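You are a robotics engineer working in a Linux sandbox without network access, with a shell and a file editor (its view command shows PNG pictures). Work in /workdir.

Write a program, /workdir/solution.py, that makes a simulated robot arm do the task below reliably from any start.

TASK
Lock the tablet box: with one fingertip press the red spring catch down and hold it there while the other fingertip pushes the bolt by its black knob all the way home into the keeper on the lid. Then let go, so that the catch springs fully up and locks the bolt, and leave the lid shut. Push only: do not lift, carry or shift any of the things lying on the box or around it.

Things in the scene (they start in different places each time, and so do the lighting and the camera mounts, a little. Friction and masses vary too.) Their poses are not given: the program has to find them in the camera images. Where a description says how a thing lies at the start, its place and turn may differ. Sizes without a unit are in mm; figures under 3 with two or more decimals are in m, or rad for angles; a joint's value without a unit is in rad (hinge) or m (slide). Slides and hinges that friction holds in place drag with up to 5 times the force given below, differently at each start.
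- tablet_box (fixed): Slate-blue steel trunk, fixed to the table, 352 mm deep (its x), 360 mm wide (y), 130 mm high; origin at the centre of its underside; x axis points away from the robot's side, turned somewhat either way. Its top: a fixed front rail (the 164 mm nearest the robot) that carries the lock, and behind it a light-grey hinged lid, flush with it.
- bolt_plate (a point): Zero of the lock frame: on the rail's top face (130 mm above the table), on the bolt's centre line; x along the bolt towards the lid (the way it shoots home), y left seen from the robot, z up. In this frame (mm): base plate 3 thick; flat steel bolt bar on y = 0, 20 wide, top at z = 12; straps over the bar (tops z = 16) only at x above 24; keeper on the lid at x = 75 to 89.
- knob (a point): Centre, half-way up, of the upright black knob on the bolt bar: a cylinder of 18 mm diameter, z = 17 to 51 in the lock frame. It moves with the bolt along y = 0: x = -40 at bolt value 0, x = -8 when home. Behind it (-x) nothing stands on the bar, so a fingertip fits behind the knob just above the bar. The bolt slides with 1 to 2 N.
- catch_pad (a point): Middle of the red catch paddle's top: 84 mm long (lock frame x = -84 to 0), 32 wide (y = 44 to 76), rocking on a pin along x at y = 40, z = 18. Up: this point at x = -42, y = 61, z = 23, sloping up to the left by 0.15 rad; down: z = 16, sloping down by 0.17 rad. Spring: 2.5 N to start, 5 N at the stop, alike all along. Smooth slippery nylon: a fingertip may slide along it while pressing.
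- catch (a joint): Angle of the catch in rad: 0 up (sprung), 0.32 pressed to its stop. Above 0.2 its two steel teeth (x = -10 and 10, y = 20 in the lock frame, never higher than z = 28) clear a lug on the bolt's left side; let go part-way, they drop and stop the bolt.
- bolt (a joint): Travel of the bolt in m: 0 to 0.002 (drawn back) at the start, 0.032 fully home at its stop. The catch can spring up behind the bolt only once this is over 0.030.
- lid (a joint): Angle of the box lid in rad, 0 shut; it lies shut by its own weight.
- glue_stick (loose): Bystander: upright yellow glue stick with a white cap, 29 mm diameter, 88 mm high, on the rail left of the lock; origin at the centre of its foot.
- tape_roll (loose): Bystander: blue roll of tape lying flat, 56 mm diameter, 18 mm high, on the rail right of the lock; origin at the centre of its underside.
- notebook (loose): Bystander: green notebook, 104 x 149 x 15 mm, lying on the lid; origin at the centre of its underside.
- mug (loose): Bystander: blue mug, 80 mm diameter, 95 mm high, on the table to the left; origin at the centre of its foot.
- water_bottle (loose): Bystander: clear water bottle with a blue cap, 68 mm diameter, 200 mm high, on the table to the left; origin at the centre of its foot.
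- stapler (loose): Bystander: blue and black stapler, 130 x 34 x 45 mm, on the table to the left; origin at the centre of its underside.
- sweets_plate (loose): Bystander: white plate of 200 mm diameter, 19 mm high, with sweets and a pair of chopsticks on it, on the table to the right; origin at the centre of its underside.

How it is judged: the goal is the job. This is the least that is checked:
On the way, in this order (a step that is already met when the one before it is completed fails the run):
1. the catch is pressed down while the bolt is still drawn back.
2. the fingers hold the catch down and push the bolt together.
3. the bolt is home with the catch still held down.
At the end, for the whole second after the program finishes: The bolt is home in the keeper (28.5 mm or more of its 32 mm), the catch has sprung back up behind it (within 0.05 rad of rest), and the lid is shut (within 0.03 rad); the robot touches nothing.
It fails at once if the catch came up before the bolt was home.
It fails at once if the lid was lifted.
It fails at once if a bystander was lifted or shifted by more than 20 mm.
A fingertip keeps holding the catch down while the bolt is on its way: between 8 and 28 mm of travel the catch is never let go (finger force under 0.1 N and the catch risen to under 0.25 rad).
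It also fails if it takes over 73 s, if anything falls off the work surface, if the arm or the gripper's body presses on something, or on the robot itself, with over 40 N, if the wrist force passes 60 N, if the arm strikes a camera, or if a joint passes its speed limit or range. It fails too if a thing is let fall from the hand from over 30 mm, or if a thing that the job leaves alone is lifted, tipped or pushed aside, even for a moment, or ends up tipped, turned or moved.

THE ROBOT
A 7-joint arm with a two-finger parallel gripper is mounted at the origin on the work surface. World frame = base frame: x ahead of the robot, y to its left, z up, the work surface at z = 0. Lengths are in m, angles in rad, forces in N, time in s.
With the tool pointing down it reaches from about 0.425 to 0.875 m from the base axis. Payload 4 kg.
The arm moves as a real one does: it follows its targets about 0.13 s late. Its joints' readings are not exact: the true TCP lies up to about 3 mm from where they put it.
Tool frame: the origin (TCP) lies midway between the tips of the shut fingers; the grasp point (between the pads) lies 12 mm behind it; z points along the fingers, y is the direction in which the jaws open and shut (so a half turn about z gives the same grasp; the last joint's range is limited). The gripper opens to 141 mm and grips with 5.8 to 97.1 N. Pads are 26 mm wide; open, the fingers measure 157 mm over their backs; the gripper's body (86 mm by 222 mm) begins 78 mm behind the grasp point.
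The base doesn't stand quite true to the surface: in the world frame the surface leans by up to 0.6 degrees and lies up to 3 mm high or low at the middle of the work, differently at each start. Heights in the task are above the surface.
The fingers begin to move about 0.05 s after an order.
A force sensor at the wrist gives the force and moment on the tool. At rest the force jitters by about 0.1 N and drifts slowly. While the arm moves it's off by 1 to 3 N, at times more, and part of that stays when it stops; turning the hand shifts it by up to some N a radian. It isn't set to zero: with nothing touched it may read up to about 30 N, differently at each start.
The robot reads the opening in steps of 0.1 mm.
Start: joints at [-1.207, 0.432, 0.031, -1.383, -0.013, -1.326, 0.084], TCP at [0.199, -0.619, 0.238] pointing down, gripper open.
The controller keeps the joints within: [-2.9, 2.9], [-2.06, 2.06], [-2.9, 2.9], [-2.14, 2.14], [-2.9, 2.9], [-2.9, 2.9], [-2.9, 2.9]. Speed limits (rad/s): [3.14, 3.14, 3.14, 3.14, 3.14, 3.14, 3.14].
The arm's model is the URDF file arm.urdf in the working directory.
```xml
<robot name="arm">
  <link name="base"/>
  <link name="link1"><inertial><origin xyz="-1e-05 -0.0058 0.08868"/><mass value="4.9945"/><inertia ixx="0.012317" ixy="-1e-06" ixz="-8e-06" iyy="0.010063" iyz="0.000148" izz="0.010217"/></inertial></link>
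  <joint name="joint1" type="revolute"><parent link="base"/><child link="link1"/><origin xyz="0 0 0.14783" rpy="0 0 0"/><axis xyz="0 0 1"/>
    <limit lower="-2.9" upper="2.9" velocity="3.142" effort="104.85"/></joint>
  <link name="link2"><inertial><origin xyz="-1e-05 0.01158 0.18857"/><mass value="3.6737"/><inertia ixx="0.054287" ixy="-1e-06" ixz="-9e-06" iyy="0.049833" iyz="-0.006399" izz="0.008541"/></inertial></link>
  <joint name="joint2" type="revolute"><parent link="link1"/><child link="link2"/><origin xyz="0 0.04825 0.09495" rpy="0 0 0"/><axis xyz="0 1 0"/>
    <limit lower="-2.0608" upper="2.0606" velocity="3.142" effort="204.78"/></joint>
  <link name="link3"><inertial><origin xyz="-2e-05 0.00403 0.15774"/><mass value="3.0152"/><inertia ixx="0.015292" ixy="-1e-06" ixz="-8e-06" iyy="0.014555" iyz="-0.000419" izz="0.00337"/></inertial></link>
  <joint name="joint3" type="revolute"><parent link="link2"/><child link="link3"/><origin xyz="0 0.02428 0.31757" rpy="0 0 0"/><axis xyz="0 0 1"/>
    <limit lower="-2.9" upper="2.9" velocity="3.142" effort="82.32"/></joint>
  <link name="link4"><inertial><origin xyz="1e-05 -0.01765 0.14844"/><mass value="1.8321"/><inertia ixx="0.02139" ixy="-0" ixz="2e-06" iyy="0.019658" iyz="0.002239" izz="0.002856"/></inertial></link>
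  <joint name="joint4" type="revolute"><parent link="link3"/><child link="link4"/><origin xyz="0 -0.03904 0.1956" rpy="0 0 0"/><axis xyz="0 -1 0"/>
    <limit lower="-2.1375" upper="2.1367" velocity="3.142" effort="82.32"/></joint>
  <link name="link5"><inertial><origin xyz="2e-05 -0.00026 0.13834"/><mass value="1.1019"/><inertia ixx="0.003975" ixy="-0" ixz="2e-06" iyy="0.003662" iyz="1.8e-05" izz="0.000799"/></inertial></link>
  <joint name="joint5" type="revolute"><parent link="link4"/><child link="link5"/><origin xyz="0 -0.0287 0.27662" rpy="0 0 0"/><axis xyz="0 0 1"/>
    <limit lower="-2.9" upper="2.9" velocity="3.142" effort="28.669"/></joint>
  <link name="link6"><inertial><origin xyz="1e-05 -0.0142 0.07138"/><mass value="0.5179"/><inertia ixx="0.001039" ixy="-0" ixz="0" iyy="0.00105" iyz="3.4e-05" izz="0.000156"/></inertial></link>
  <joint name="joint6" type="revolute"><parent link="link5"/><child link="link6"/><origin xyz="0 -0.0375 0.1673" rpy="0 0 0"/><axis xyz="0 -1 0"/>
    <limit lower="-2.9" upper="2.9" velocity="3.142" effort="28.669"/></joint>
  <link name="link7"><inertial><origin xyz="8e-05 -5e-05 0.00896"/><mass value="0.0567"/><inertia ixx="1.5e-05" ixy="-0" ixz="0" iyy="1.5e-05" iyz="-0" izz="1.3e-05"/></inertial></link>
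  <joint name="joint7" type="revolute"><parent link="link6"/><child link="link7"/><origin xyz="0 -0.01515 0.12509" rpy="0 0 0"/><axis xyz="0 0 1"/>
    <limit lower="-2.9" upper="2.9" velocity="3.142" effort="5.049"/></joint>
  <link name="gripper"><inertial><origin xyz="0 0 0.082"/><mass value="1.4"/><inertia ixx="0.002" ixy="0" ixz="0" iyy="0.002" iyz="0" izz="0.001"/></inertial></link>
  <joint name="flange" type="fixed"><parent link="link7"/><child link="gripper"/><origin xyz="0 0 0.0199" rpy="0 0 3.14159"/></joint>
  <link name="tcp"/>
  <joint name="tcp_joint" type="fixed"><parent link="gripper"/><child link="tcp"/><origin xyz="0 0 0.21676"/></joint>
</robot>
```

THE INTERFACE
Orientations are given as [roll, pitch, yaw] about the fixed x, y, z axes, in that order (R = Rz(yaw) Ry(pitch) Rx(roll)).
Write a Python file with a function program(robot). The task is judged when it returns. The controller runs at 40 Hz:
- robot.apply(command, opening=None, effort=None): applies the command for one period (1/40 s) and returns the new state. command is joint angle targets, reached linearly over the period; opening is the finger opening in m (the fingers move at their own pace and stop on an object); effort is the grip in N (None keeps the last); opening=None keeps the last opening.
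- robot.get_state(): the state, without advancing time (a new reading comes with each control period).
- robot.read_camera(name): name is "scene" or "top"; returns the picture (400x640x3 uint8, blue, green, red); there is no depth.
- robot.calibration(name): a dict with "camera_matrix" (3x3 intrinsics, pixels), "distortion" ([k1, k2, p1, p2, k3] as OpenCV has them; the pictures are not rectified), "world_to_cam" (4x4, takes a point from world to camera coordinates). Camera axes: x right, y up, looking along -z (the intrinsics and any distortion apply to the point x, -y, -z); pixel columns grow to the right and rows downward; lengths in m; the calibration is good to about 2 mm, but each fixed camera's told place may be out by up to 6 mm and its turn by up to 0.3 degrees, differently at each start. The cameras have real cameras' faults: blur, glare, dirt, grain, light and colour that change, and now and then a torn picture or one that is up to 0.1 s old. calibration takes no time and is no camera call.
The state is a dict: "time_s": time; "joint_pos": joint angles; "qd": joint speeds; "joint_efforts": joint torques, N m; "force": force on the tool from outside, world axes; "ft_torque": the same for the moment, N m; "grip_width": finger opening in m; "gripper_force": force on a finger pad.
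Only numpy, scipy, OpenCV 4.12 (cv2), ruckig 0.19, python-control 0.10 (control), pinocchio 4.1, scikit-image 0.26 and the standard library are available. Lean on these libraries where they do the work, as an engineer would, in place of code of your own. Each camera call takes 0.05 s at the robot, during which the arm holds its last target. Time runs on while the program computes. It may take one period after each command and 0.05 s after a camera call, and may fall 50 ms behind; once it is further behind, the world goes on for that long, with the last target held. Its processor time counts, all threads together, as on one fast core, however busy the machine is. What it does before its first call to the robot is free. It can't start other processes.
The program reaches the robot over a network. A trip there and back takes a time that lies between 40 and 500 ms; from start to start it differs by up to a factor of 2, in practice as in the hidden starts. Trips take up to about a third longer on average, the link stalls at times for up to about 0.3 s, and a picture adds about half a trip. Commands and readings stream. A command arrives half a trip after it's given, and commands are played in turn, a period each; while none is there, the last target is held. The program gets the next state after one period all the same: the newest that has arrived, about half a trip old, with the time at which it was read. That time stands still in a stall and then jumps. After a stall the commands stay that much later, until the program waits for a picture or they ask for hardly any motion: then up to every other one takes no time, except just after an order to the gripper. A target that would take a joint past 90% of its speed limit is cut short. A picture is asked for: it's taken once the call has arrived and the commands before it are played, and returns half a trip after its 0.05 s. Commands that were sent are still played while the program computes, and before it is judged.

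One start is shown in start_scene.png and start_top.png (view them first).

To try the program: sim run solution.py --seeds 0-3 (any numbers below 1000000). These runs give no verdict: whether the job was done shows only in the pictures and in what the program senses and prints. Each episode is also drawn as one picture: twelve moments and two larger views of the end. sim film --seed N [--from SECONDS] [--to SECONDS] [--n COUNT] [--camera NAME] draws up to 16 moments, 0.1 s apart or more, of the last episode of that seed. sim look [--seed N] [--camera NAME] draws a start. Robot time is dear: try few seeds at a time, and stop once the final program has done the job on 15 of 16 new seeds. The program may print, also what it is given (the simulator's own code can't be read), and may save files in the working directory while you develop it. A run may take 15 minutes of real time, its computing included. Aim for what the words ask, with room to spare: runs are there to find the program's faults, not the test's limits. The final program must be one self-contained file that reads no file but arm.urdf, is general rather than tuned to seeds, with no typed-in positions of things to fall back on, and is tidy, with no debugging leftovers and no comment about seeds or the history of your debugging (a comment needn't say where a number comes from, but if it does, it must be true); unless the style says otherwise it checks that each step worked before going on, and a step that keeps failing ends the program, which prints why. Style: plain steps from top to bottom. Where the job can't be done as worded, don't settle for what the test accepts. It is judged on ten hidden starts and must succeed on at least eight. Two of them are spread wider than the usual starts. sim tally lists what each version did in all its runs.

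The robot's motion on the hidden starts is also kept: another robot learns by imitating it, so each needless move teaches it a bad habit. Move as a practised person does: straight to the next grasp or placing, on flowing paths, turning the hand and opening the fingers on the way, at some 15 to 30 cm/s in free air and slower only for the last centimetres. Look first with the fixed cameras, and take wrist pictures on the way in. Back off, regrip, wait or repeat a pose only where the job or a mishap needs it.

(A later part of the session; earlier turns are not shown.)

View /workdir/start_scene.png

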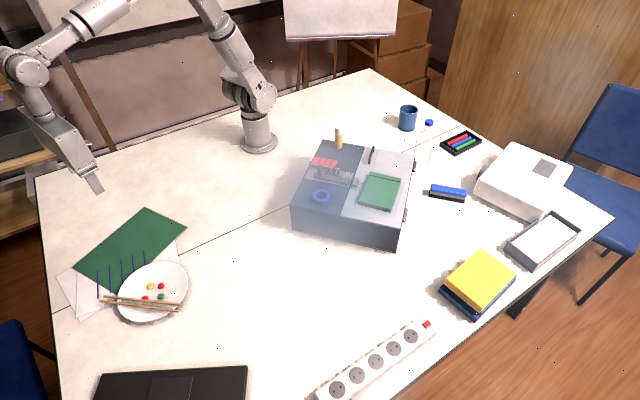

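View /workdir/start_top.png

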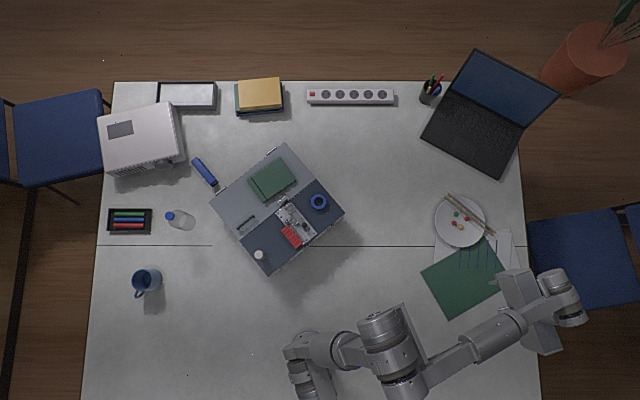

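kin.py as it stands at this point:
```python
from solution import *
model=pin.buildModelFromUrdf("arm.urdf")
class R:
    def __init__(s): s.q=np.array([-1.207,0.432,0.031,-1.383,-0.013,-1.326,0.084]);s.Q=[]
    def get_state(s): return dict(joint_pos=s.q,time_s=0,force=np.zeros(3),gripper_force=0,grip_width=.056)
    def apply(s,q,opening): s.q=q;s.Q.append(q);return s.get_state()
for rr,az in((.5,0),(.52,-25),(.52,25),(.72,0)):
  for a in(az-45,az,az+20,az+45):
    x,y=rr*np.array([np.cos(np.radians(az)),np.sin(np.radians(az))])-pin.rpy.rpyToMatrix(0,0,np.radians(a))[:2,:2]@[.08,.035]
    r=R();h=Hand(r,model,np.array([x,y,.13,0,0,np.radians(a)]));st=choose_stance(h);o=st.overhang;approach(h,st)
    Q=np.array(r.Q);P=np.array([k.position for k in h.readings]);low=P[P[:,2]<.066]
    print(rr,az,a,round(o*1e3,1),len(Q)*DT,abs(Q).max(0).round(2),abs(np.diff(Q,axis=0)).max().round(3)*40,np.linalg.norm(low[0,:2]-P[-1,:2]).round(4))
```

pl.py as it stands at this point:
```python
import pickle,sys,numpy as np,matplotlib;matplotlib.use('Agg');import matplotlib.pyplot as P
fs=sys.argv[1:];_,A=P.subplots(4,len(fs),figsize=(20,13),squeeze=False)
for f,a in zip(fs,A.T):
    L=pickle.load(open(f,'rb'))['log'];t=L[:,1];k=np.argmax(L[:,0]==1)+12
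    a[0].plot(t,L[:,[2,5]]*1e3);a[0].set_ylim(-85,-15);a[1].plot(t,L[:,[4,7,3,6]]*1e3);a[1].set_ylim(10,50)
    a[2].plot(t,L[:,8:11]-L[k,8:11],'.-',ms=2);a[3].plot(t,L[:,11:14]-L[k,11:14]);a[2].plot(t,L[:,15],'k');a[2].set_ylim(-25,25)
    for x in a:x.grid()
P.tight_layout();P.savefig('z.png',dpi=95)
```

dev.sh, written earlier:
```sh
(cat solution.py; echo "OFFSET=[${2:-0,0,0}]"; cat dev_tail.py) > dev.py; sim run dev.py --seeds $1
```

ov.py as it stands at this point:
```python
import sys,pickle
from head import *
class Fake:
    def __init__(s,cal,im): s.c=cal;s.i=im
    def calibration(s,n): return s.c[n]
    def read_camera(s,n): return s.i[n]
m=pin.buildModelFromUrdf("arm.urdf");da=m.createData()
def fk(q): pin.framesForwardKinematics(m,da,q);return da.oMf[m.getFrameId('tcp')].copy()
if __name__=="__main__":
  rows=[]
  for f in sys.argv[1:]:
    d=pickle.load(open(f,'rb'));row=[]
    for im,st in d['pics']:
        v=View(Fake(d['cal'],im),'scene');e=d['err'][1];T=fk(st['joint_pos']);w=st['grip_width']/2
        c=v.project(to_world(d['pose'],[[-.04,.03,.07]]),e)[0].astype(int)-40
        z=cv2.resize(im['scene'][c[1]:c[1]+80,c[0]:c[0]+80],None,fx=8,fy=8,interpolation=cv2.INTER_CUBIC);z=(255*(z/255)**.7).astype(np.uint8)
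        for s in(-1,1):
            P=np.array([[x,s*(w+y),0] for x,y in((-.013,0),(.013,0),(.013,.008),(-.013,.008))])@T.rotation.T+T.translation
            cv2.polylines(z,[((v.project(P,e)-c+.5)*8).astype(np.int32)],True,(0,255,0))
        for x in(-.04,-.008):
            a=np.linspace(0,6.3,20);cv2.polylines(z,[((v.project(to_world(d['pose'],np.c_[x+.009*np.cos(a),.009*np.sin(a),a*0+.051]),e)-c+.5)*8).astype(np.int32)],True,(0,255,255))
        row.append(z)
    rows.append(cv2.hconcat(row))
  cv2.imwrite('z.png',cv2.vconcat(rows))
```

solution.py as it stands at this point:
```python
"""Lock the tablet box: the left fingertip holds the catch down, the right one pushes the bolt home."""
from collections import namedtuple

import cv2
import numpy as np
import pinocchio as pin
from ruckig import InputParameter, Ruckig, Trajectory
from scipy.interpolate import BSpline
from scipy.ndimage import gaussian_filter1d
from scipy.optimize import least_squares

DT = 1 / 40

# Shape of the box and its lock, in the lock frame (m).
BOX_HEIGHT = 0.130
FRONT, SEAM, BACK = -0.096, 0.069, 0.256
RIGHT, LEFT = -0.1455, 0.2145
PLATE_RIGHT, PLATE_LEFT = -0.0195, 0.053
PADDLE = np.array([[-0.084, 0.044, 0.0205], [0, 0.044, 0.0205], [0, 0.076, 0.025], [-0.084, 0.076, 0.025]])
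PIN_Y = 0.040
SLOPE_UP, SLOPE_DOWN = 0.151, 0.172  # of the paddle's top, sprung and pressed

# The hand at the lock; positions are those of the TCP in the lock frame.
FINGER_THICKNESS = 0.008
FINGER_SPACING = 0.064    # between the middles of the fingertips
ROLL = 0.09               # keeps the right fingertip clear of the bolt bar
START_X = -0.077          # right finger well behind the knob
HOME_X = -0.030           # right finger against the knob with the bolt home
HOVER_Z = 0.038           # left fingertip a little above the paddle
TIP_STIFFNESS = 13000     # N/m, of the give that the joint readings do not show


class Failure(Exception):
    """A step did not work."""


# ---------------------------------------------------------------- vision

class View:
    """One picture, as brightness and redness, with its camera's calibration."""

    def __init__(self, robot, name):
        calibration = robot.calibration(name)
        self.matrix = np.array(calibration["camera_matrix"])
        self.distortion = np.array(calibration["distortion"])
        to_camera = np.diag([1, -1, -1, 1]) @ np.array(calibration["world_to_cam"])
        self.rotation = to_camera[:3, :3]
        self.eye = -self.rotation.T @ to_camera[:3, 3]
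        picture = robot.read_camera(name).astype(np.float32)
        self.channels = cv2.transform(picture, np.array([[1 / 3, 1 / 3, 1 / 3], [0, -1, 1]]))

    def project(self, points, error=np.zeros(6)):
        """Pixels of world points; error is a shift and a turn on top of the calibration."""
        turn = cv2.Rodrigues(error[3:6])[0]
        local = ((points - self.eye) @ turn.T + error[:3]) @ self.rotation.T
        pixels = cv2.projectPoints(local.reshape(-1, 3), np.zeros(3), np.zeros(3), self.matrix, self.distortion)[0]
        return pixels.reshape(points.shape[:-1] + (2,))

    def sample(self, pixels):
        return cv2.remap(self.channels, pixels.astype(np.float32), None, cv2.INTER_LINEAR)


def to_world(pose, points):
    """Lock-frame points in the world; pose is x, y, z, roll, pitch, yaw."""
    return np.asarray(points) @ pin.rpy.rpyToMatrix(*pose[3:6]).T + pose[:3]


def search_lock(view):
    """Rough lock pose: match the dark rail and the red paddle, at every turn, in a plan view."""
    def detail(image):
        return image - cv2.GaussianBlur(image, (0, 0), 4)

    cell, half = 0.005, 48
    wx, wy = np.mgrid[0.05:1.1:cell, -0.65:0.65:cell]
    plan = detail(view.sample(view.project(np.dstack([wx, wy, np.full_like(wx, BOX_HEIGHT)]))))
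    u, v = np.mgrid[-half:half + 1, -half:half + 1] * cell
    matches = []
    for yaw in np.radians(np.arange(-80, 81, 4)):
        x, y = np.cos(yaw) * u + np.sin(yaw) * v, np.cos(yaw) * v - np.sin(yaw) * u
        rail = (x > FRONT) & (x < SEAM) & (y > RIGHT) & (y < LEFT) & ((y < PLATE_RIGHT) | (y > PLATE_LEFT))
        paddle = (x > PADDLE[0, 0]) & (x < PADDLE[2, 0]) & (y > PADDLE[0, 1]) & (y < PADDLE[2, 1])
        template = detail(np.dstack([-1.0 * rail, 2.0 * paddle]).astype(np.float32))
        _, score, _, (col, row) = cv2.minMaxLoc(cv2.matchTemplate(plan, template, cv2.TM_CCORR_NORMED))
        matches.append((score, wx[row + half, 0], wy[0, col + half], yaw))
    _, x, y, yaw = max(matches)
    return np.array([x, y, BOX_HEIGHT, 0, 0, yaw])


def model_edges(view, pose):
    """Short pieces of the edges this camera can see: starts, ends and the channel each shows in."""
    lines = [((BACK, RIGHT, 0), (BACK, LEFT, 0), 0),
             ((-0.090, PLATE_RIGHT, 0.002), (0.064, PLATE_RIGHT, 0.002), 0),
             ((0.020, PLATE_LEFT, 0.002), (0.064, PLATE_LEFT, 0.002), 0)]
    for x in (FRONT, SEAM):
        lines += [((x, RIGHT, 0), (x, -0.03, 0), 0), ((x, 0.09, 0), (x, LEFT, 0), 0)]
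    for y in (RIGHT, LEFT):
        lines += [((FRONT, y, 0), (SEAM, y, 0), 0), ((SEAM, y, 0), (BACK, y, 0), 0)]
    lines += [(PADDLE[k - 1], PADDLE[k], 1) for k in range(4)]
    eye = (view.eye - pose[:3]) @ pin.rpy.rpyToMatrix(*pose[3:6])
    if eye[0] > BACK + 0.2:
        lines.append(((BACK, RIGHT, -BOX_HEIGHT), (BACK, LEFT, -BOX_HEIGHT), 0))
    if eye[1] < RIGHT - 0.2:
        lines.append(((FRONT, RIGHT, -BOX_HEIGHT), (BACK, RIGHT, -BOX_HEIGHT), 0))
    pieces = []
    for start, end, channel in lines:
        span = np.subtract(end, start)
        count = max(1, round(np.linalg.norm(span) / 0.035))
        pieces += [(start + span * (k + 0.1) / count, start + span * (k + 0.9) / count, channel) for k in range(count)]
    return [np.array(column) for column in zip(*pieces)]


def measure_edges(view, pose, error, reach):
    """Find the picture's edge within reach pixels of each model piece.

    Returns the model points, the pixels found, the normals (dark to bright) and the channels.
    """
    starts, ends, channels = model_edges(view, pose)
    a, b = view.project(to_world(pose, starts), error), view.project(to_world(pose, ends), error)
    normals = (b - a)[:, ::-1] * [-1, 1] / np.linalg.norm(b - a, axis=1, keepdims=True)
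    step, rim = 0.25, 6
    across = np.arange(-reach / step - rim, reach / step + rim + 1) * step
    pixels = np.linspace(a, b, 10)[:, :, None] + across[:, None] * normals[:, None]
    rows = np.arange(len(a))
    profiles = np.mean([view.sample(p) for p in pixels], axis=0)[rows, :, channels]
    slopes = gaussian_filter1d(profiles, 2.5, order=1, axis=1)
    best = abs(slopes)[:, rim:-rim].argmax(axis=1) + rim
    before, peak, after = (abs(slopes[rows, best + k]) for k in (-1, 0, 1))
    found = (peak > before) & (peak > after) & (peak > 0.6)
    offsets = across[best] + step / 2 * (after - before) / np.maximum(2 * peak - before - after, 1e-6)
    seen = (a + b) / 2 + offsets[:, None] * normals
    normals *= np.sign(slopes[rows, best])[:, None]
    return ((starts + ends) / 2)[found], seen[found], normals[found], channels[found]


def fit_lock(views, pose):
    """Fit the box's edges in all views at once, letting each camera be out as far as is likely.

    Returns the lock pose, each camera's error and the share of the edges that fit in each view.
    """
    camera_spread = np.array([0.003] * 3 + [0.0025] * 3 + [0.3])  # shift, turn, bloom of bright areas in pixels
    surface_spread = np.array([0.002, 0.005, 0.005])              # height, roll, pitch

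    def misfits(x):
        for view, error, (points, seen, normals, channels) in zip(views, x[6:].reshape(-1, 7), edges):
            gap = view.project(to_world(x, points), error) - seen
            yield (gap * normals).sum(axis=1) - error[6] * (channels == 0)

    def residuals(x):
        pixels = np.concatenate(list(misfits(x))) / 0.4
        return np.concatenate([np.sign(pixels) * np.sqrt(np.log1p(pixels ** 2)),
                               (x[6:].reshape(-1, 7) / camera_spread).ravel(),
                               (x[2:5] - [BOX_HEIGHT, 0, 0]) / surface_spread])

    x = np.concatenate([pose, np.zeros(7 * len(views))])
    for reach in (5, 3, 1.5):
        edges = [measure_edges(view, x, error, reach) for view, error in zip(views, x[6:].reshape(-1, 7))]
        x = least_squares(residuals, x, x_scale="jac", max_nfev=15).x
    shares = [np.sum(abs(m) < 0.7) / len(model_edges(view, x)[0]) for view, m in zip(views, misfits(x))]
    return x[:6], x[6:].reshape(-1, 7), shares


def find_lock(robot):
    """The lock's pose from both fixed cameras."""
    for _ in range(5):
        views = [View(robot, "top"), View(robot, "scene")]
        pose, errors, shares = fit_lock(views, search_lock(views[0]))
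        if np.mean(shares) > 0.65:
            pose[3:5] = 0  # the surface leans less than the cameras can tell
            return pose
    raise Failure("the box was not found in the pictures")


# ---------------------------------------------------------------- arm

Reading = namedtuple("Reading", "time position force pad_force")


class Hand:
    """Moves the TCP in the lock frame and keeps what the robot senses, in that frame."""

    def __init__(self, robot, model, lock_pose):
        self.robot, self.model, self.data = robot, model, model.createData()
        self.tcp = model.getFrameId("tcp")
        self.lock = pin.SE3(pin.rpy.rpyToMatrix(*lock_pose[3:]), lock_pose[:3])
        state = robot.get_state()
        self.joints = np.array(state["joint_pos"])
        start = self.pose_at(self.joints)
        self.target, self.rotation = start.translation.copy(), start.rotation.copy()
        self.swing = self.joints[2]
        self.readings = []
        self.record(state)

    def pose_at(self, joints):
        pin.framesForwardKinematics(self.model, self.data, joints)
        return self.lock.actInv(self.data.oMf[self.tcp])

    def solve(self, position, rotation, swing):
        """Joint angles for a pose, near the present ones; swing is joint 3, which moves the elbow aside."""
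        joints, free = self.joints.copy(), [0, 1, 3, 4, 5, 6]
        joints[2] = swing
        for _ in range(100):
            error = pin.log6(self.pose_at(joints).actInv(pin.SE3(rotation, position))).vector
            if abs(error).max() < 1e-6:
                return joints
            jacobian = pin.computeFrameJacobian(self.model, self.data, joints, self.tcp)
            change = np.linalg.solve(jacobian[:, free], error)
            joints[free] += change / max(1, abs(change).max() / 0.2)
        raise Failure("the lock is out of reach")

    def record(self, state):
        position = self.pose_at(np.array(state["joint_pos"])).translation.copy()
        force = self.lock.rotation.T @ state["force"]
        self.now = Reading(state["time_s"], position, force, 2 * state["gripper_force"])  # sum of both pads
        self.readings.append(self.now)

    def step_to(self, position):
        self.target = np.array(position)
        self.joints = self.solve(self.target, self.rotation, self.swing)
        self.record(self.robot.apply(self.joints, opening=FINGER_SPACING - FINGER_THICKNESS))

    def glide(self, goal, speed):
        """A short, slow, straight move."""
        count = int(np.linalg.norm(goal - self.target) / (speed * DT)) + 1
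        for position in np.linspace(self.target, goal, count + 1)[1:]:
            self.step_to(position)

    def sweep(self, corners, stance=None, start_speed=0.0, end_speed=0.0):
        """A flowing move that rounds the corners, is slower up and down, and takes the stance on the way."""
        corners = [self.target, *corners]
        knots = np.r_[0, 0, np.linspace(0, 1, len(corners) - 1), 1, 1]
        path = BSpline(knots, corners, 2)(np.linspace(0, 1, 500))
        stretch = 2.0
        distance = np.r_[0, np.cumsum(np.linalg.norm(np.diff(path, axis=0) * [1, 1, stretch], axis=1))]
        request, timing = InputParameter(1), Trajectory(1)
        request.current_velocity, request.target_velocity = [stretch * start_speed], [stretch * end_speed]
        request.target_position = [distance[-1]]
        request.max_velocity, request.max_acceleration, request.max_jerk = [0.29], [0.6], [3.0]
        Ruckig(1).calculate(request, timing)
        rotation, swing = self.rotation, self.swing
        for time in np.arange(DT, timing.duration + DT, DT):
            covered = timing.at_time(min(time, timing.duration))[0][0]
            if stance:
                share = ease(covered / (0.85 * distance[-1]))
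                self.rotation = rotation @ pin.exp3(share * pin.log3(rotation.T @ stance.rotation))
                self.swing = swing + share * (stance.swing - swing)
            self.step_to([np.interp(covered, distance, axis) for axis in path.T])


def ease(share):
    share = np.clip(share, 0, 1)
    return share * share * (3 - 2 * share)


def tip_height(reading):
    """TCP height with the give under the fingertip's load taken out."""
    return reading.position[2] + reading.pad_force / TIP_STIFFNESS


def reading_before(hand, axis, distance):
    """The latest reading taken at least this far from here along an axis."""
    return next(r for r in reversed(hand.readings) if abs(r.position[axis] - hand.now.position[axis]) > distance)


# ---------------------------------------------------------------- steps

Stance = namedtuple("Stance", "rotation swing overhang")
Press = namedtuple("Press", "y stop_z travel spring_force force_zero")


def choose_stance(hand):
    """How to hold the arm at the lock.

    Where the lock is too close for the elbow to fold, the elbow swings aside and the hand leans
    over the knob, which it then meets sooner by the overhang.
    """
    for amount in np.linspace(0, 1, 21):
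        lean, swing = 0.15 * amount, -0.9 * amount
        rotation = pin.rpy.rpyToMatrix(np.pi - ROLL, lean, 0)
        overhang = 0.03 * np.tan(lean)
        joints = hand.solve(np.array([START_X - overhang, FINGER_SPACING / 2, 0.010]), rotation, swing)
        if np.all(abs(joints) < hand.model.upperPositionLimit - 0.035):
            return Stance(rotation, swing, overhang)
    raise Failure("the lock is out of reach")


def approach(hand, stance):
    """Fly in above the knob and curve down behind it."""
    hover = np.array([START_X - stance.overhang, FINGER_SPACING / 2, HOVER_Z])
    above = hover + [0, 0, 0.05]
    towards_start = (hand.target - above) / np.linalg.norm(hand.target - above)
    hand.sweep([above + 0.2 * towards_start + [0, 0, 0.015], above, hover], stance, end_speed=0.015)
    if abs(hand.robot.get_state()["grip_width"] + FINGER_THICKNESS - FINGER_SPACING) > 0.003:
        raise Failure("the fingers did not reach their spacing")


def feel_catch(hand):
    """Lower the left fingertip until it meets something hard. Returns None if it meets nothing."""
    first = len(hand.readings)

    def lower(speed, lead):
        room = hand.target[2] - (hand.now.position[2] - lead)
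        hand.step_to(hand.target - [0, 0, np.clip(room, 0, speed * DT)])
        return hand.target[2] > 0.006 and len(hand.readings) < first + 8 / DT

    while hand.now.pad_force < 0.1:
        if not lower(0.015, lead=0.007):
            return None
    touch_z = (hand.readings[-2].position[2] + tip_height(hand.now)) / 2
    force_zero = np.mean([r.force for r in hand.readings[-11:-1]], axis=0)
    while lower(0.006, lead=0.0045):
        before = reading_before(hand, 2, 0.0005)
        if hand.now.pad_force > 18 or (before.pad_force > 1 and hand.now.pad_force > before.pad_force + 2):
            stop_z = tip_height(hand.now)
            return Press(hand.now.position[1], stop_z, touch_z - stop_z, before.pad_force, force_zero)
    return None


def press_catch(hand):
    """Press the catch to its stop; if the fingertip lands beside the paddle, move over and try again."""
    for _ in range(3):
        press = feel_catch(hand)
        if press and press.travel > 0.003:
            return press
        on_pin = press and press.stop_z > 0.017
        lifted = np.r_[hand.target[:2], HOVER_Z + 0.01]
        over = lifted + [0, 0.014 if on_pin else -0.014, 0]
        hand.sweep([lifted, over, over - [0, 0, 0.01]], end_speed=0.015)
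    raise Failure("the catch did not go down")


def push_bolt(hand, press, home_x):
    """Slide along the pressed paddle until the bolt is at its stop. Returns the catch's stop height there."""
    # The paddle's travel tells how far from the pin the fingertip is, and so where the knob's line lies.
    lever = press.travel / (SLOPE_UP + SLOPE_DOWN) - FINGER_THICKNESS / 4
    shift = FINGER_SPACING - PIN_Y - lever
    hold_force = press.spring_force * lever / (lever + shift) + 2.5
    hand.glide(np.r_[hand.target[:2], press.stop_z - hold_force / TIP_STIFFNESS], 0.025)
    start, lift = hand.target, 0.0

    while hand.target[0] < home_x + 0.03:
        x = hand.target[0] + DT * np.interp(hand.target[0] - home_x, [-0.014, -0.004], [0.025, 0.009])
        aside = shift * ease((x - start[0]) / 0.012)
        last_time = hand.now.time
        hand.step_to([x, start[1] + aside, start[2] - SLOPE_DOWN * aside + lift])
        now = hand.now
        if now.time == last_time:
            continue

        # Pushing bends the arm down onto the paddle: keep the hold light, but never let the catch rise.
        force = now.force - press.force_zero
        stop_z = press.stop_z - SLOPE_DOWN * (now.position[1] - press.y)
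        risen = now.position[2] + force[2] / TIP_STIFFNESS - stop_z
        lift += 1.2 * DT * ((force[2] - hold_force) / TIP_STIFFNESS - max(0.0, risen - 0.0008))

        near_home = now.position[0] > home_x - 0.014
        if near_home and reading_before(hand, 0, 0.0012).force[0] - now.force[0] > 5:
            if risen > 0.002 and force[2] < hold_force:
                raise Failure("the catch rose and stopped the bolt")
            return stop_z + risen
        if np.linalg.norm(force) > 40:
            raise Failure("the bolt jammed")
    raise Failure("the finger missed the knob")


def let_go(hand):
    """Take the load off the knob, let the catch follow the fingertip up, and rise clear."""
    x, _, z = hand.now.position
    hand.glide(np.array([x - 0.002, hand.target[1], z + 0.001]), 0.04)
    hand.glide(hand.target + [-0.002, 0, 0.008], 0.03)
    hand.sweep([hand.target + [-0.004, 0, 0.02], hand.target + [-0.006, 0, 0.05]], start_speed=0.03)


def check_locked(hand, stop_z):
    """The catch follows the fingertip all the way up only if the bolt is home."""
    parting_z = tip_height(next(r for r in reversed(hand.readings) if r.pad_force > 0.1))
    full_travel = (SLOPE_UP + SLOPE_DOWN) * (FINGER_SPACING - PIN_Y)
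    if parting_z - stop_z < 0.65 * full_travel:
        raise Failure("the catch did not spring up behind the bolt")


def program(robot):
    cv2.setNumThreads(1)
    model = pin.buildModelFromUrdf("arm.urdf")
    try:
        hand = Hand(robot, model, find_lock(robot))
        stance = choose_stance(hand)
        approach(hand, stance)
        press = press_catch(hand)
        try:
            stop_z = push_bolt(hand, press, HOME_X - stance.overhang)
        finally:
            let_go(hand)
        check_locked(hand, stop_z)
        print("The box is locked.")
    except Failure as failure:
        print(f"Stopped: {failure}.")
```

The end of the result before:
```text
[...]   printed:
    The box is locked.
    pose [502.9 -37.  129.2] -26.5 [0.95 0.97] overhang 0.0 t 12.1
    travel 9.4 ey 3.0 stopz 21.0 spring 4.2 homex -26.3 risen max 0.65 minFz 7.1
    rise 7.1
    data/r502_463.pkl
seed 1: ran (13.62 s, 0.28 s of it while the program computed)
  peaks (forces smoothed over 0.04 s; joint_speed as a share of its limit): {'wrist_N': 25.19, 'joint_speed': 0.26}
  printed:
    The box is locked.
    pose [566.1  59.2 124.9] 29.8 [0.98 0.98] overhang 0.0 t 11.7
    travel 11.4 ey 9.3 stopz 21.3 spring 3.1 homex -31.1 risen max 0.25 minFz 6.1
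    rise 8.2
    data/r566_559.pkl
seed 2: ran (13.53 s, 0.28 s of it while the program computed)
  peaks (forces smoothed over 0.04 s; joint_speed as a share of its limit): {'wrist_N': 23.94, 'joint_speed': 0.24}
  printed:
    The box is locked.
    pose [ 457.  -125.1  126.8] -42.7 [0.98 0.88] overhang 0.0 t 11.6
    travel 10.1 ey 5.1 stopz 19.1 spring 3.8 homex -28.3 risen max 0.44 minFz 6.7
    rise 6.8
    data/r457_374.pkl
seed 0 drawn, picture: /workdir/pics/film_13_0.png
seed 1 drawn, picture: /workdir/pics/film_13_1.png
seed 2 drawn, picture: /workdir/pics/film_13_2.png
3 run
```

```bash
cd /workdir; cp z.png z2.png; sed -i "s/cv2.imwrite('z.png',cv2.vconcat(rows))/rows=[cv2.resize(r,(480,480),interpolation=cv2.INTER_AREA) for r in rows];rows+=[rows[0]*0]*(-len(rows)%4);cv2.imwrite('z.png',cv2.vconcat([cv2.hconcat(rows[i:i+4]) for i in range(0,len(rows),4)]))/" ov.py; python3 ov.py data/r*.pkl
```

View /workdir/z2.png

View /workdir/z.png

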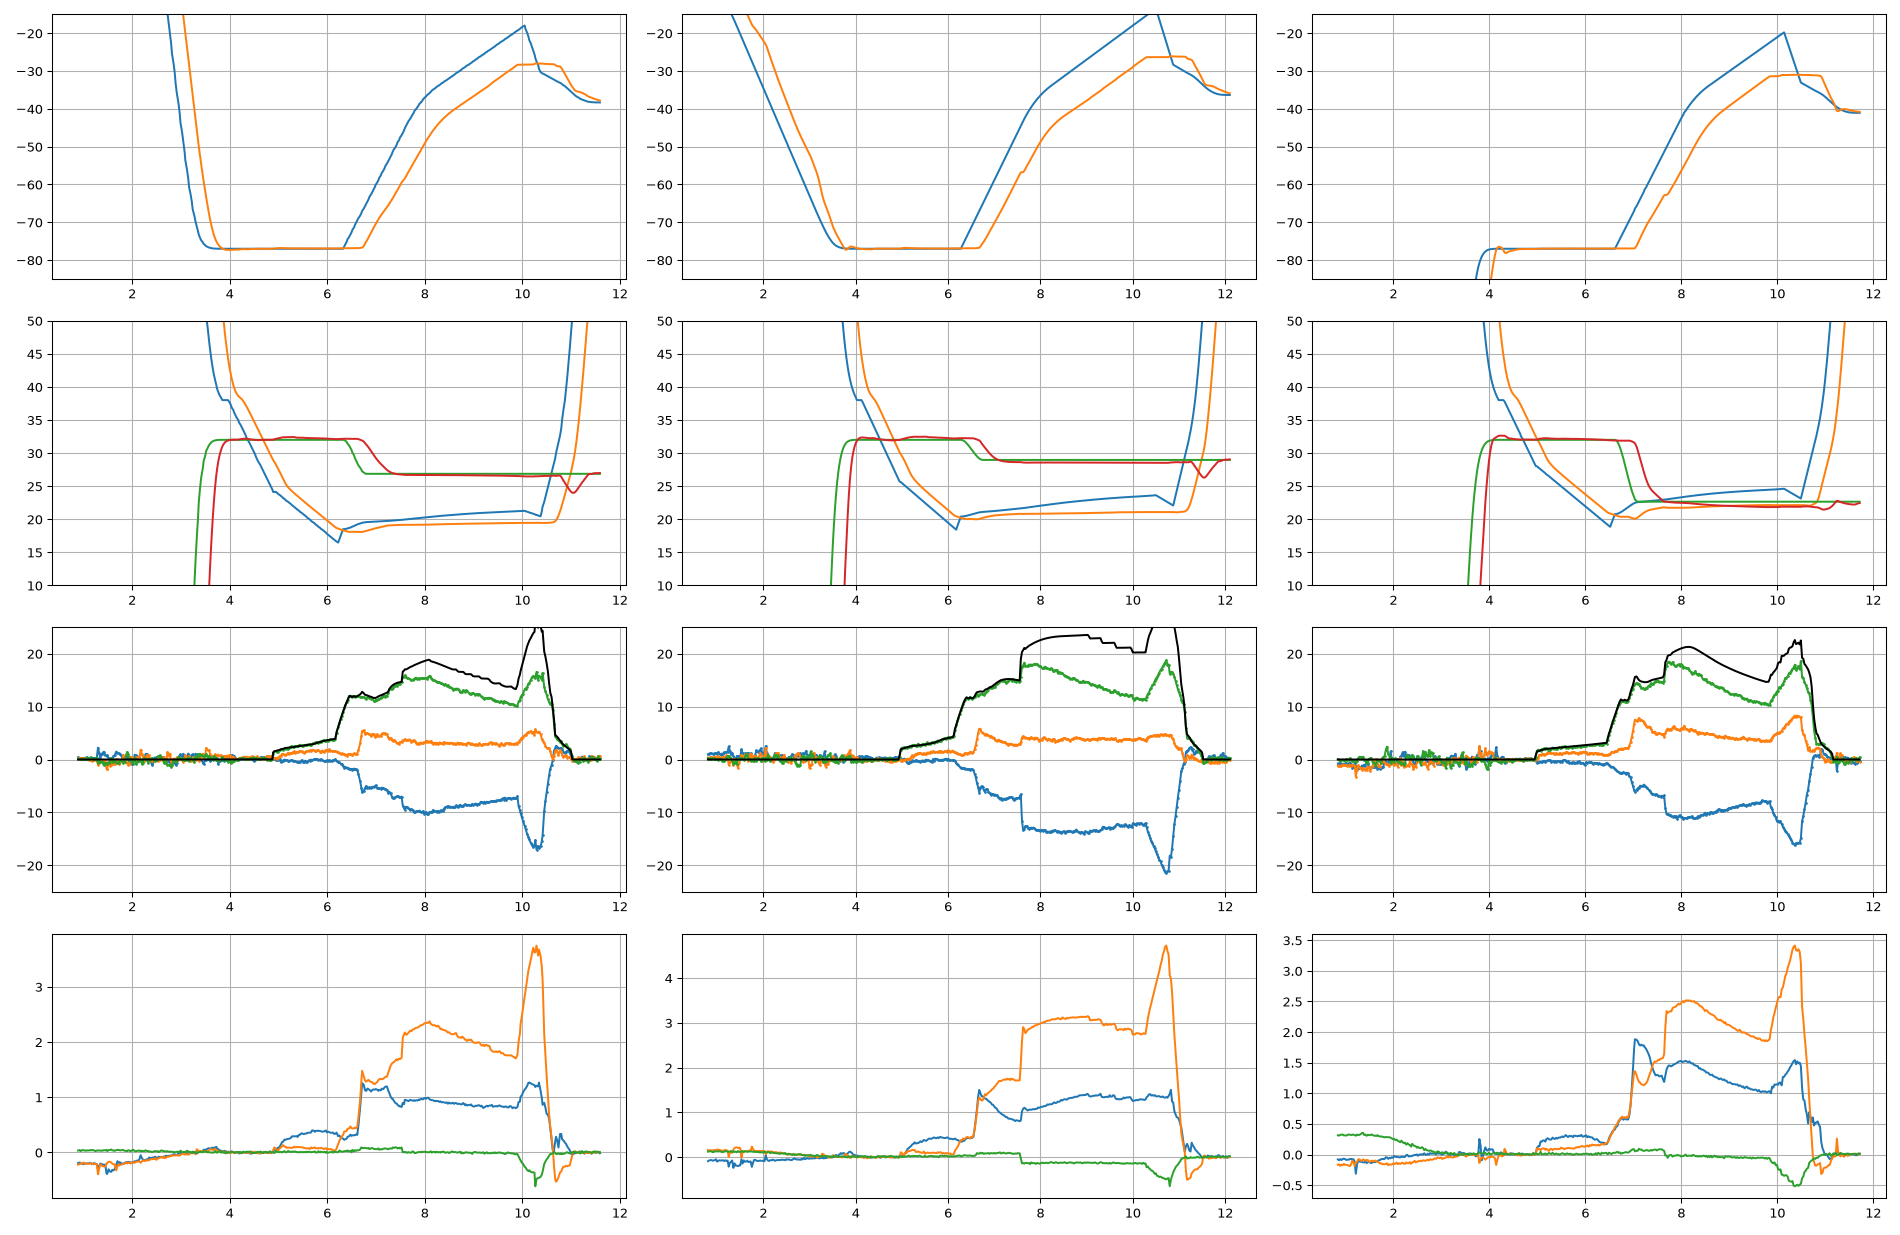

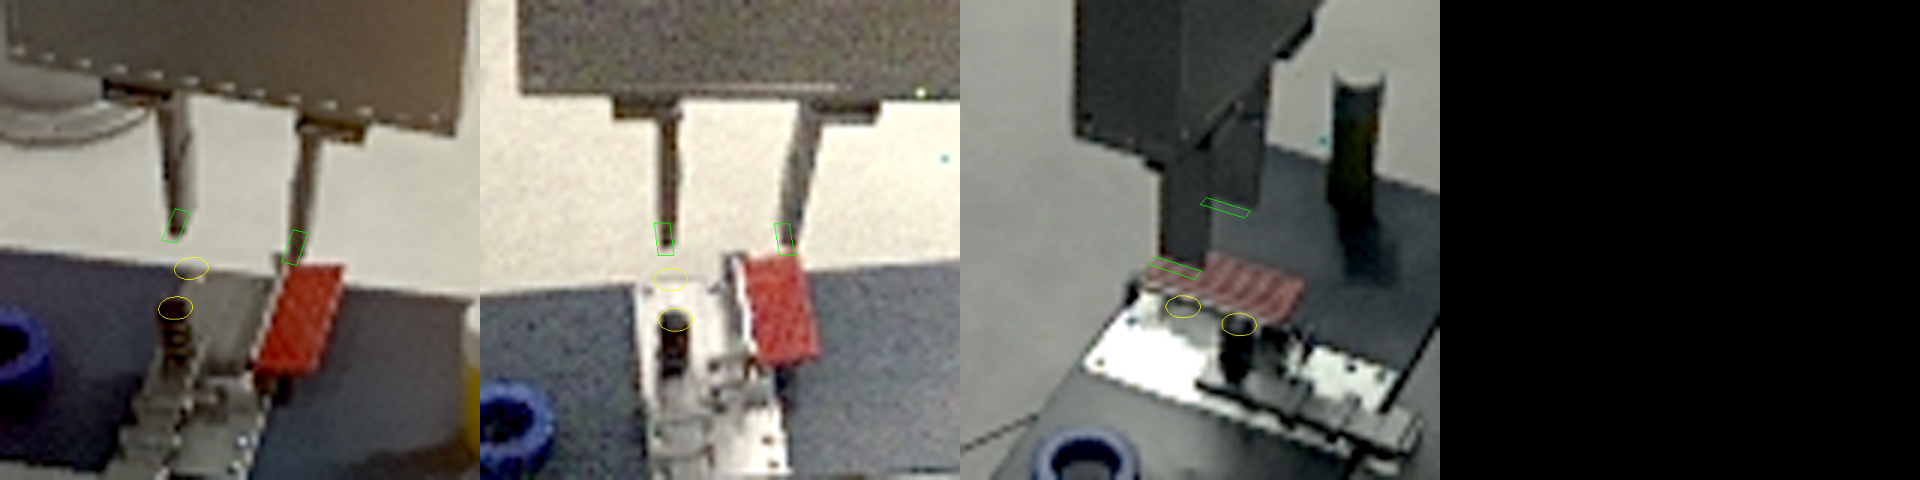

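```bash
cd /workdir; python3 - <<'E'
s=open('solution.py').read()
def rep(a,b):
    global s
    assert s.count(a)==1,a
    s=s.replace(a,b)
rep("""    towards_start = (hand.target - above) / np.linalg.norm(hand.target - above)
    hand.sweep([above + 0.2 * towards_start + [0, 0, 0.015], above, hover], stance, end_speed=0.015)
""","""    via = hand.lock.act(above + (hand.target - above) * [0.35, 0.35, 0.8])
    via[:2] *= max(1, 0.45 / np.linalg.norm(via[:2]))  # bow the path away from the base
    hand.sweep([hand.lock.actInv(via), above, hover], stance, end_speed=0.015)
""")
rep("(hand.now.position[2] - lead)","(min(hand.now.position[2], HOVER_Z) - lead)")
rep("hand.now.pad_force > before.pad_force + 2)","hand.now.pad_force > 1.6 * before.pad_force)")
rep("before.pad_force > 1 and","before.pad_force > 1.5 and")
rep("lower(0.006, lead=0.0045)","lower(0.007, lead=0.0055)")
rep("press.travel > 0.003","press.travel > 0.004")
rep("press.stop_z - hold_force / TIP_STIFFNESS]","press.stop_z + 0.0003]")
rep("[-0.014, -0.004], [0.025, 0.009]","[-0.012, 0], [0.028, 0.011]")
rep("lift += 1.2 *","lift += 1.5 *")
rep("""    x, _, z = hand.now.position
    hand.glide(np.array([x - 0.002, hand.target[1], z + 0.001]), 0.04)
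    hand.glide(hand.target + [-0.002, 0, 0.008], 0.03)
""","""    hand.glide(np.r_[hand.now.position[0] - 0.002, hand.target[1:]], 0.04)
    hand.glide(hand.target + [-0.002, 0, 0.007], 0.03)
""")
open('solution.py','w').write(s)
E
python3 kin.py; mkdir -p old; mv data/r*.pkl old; sh dev.sh 3-6 && python3 pl.py data/r*.pkl;cp z.png z2.png; python3 ov.py data/r*.pkl
```

View /workdir/z2.png

View /workdir/z.png

```text
0.5 0 -45 0.0 3.5 [1.21 0.43 0.03 2.02 0.06 1.33 1.22] 0.72 0.0155
0.5 0 0 2.9 3.075 [1.21 0.43 0.59 2.06 0.07 1.33 0.21] 1.1600000000000001 0.0123
0.5 0 20 3.2 2.9000000000000004 [1.21 0.43 0.63 2.06 0.11 1.33 0.45] 1.24 0.0102
0.5 0 45 1.8 2.75 [1.21 0.43 0.36 2.06 0.11 1.33 0.95] 1.08 0.0088
0.52 -25 -70 0.0 2.9000000000000004 [1.21 0.43 0.03 1.98 0.06 1.33 1.21] 0.68 0.0103
0.52 -25 -25 2.0 2.5500000000000003 [1.21 0.43 0.4  2.06 0.07 1.33 0.22] 1.08 0.0088
0.52 -25 -5 2.3 2.375 [1.21 0.43 0.45 2.06 0.1  1.33 0.35] 1.1600000000000001 0.0071
0.52 -25 20 0.9 2.1750000000000003 [1.21 0.43 0.18 2.06 0.08 1.33 0.87] 1.28 0.0062
0.52 25 -20 0.0 4.05 [1.21 0.43 0.03 1.98 0.07 1.33 1.21] 0.8 0.0168
0.52 25 25 2.0 3.625 [1.21 0.43 0.4  2.06 0.11 1.33 0.22] 1.04 0.0147
0.52 25 45 2.3 3.475 [1.21 0.43 0.45 2.06 0.13 1.33 0.54] 1.08 0.0128
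0.52 25 70 0.9 3.375 [1.21 0.43 0.18 2.06 0.09 1.33 1.08] 0.9199999999999999 0.0127
0.72 0 -45 0.0 3.725 [1.21 0.47 0.03 1.81 0.06 1.33 1.08] 0.64 0.0135
0.72 0 0 0.0 3.325 [1.21 0.43 0.03 1.83 0.1  1.33 0.18] 0.64 0.0121
0.72 0 20 0.0 3.2 [1.21 0.43 0.03 1.79 0.1  1.33 0.41] 0.64 0.0108
0.72 0 45 0.0 3.125 [1.21 0.43 0.03 1.72 0.07 1.33 0.93] 0.8799999999999999 0.0102
seed 3: ran (12.87 s, 0.23 s of it while the program computed)
  peaks (forces smoothed over 0.04 s; joint_speed as a share of its limit): {'wrist_N': 28.25, 'joint_speed': 0.25}
  printed:
    The box is locked.
    pose [477.6 -63.8 126.2] -8.0 [1.   0.95] overhang 0.2 t 10.9
    travel 9.1 ey 2.2 stopz 17.6 spring 4.4 homex -26.8 risen max 1.29 minFz 8.2
    rise 6.5
    data/r477_436.pkl
seed 4: ran (13.53 s, 0.23 s of it while the program computed)
  peaks (forces smoothed over 0.04 s; joint_speed as a share of its limit): {'wrist_N': 29.35, 'joint_speed': 0.26}
  printed:
    The box is locked.
    pose [494.1  16.2 128.1] 0.0 [0.95 0.92] overhang 0.0 t 11.5
    travel 9.6 ey 3.6 stopz 22.5 spring 4.1 homex -24.3 risen max 0.55 minFz 6.8
    rise 6.7
    data/r494_516.pkl
seed 5: ran (13.71 s, 0.23 s of it while the program computed)
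  peaks (forces smoothed over 0.04 s; joint_speed as a share of its limit): {'wrist_N': 31.02, 'joint_speed': 0.29}
  printed:
    The box is locked.
    pose [472.5  41.1 126.9] 16.7 [0.89 0.83] overhang 1.1 t 11.7
    travel 9.9 ey 4.7 stopz 20.6 spring 3.9 homex -28.7 risen max 0.79 minFz 7.5
    rise 7.2
    data/r472_541.pkl
seed 6: ran (13.47 s, 0.25 s of it while the program computed)
  peaks (forces smoothed over 0.04 s; joint_speed as a share of its limit): {'wrist_N': 30.46, 'joint_speed': 0.24}
  printed:
    The box is locked.
    pose [486.2  40.2 128.2] -16.0 [0.82 0.85] overhang 0.0 t 11.4
    travel 8.9 ey 1.6 stopz 22.7 spring 4.6 homex -25.8 risen max 0.48 minFz 8.5
    rise 6.3
    data/r486_540.pkl
seed 3 drawn, picture: /workdir/pics/film_17_3.png
seed 4 drawn, picture: /workdir/pics/film_17_4.png
seed 5 drawn, picture: /workdir/pics/film_17_5.png
seed 6 drawn, picture: /workdir/pics/film_17_6.png
4 run
```

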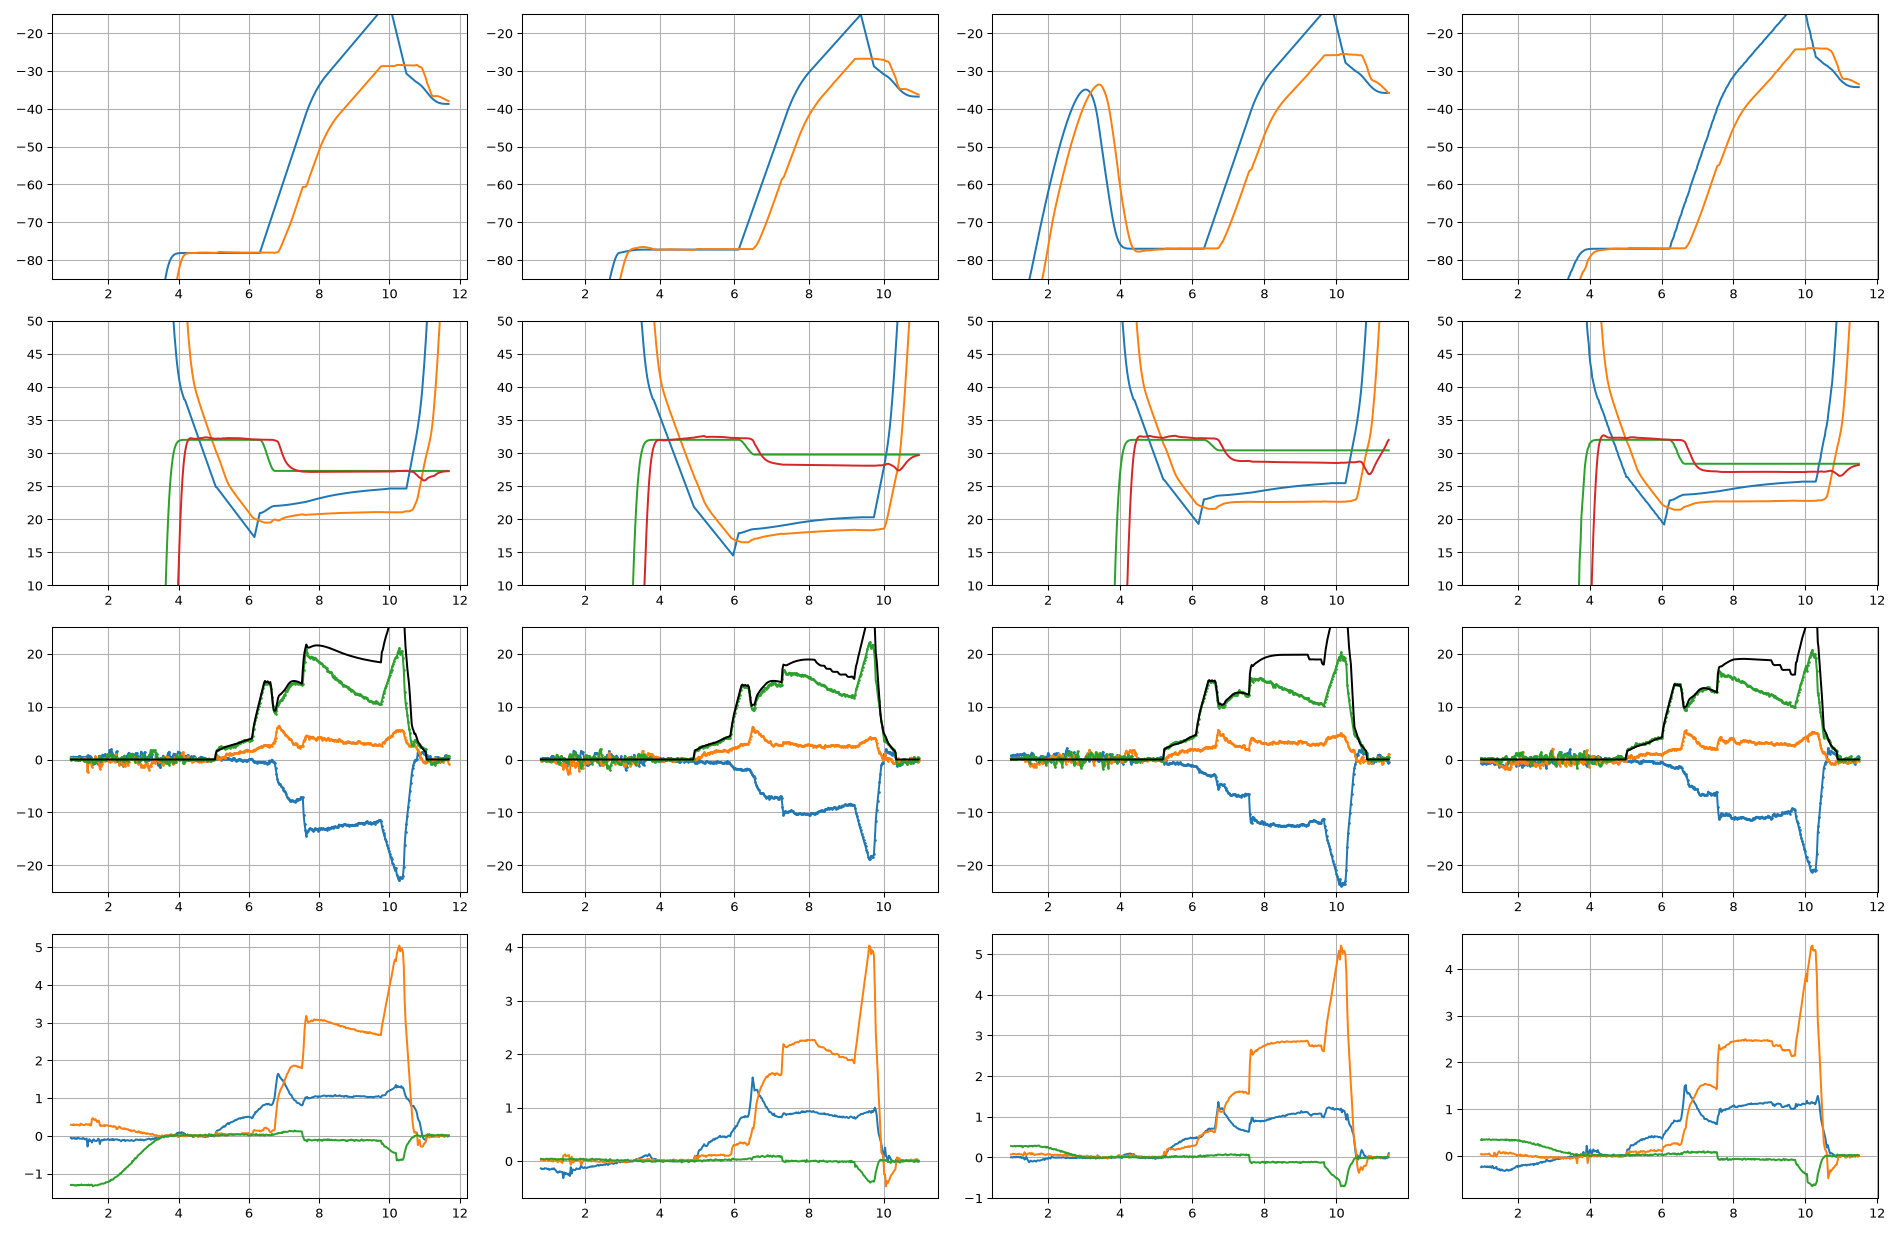

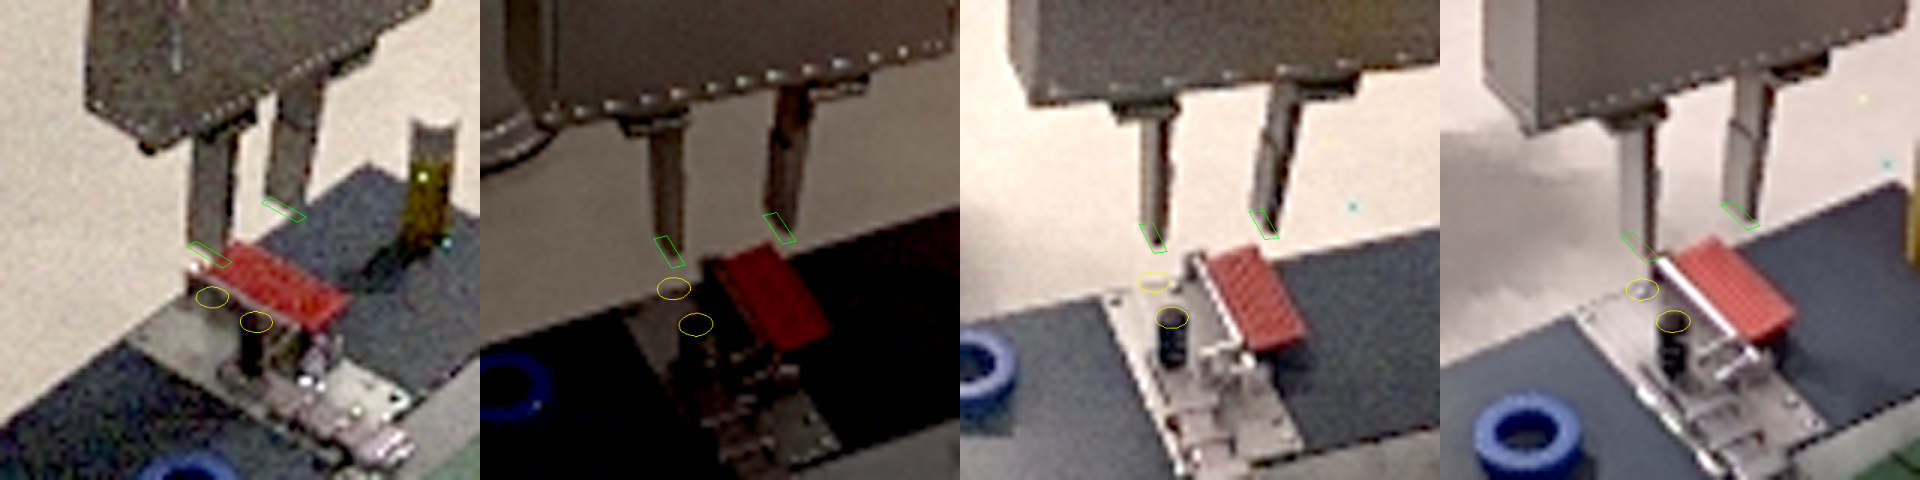

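```bash
cd /workdir; cat > stress.py <<'E'
import pickle,glob,sys
from solution import *
import solution
from ov import Fake
cv2.setNumThreads(1);rng=np.random.default_rng(0);np.set_printoptions(precision=2,suppress=True)
X=[0]
def ls(*a,**k):
    r=least_squares(*a,**k);X[0]=r.x;return r
solution.least_squares=ls
def run(cal,im):
    v=[View(Fake(cal,im),n) for n in('top','scene')];r=fit_lock(v,search_lock(v[0]));e=X[0][6:].reshape(2,7)[:,:6]/np.r_[[.003]*3,[.0025]*3];return r[0],np.array(r[-1]),np.linalg.norm(e),v
for fn in sorted(glob.glob('data/s*.pkl')):
    d=pickle.load(open(fn,'rb'));cal={n:d[n]['cal'] for n in d};im={n:d[n]['im'][0] for n in d}
    p0,sh,e,v=run(cal,im)
    tear=[max(np.abs(cv2.phaseCorrelate(*[i[r:r+50].mean(2) for i in d[n]['im']])[0]).max() for r in range(0,400,50)) for n in d]
    print(fn,sh,round(e,2),'row shift',np.array(tear))
    for kind in('second','glare','glare2','dirt','dark','bright','tear3','tear8'):
        j=dict(im);a=im['top'].astype(float);c=v[0].project(p0[None,:3])[0]+rng.normal(0,15,2);yy,xx=np.mgrid[:400,:640];g=lambda s:np.exp(-((xx-c[0])**2+(yy-c[1])**2)/2/s/s)[...,None]
        if kind=='second':j={n:d[n]['im'][1] for n in d};a=j['top']
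        if kind=='glare':a=a+(255-a)*.8*g(45)
        if kind=='glare2':a=a+150*g(30)
        if kind=='dirt':a=a+(110-a)*.9*g(22)
        if kind=='dark':a=a*.3+rng.normal(0,5,a.shape)
        if kind=='bright':a=a*2.2
        if kind[:4]=='tear':r=rng.integers(100,230);a[r:]=np.roll(a[r:],int(kind[4:]),1)
        j['top']=np.clip(a,0,255).astype(np.uint8);p,sh,e,_=run(cal,j);err=np.linalg.norm(p[:2]-p0[:2])*1e3
        if err>2 or sh.mean()<.7:print('   ',kind,round(err,1),sh,round(e,2))
E
OMP_NUM_THREADS=1 python3 stress.py
```

```text
data/s0.pkl [0.95 0.97] 2.64 row shift [0.08 0.06]
    tear8 34.6 [0.78 0.37] 4.05
data/s1.pkl [0.98 0.98] 3.0 row shift [0.04 0.01]
    tear3 6.4 [0.58 0.89] 2.36
    tear8 13.8 [0.6  0.89] 4.32
data/s2.pkl [0.98 0.88] 2.96 row shift [0.07 0.03]
    tear3 4.6 [0.73 0.89] 3.42
    tear8 33.6 [0.89 0.28] 3.8
data/s3.pkl [1.   0.95] 3.23 row shift [0.04 0.05]
    tear3 4.8 [0.75 0.97] 4.01
    tear8 32.5 [0.78 0.62] 3.45
data/s4.pkl [0.95 0.92] 2.38 row shift [0.04 0.07]
    tear3 4.4 [0.95 0.92] 3.35
    tear8 36.0 [0.95 0.53] 2.64
data/s5.pkl [0.89 0.83] 2.13 row shift [0.05 0.03]
    tear3 5.5 [0.82 0.85] 2.37
    tear8 13.8 [0.71 0.8 ] 4.73
data/s6.pkl [0.82 0.85] 1.45 row shift [0.06 0.14]
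    tear3 4.6 [0.82 0.85] 2.77
    tear8 23.2 [0.65 0.6 ] 3.2
data/s7.pkl [0.98 0.89] 2.11 row shift [0.06 0.03]
    tear3 12.1 [0.98 0.56] 1.91
    tear8 32.3 [0.91 0.53] 2.09
```

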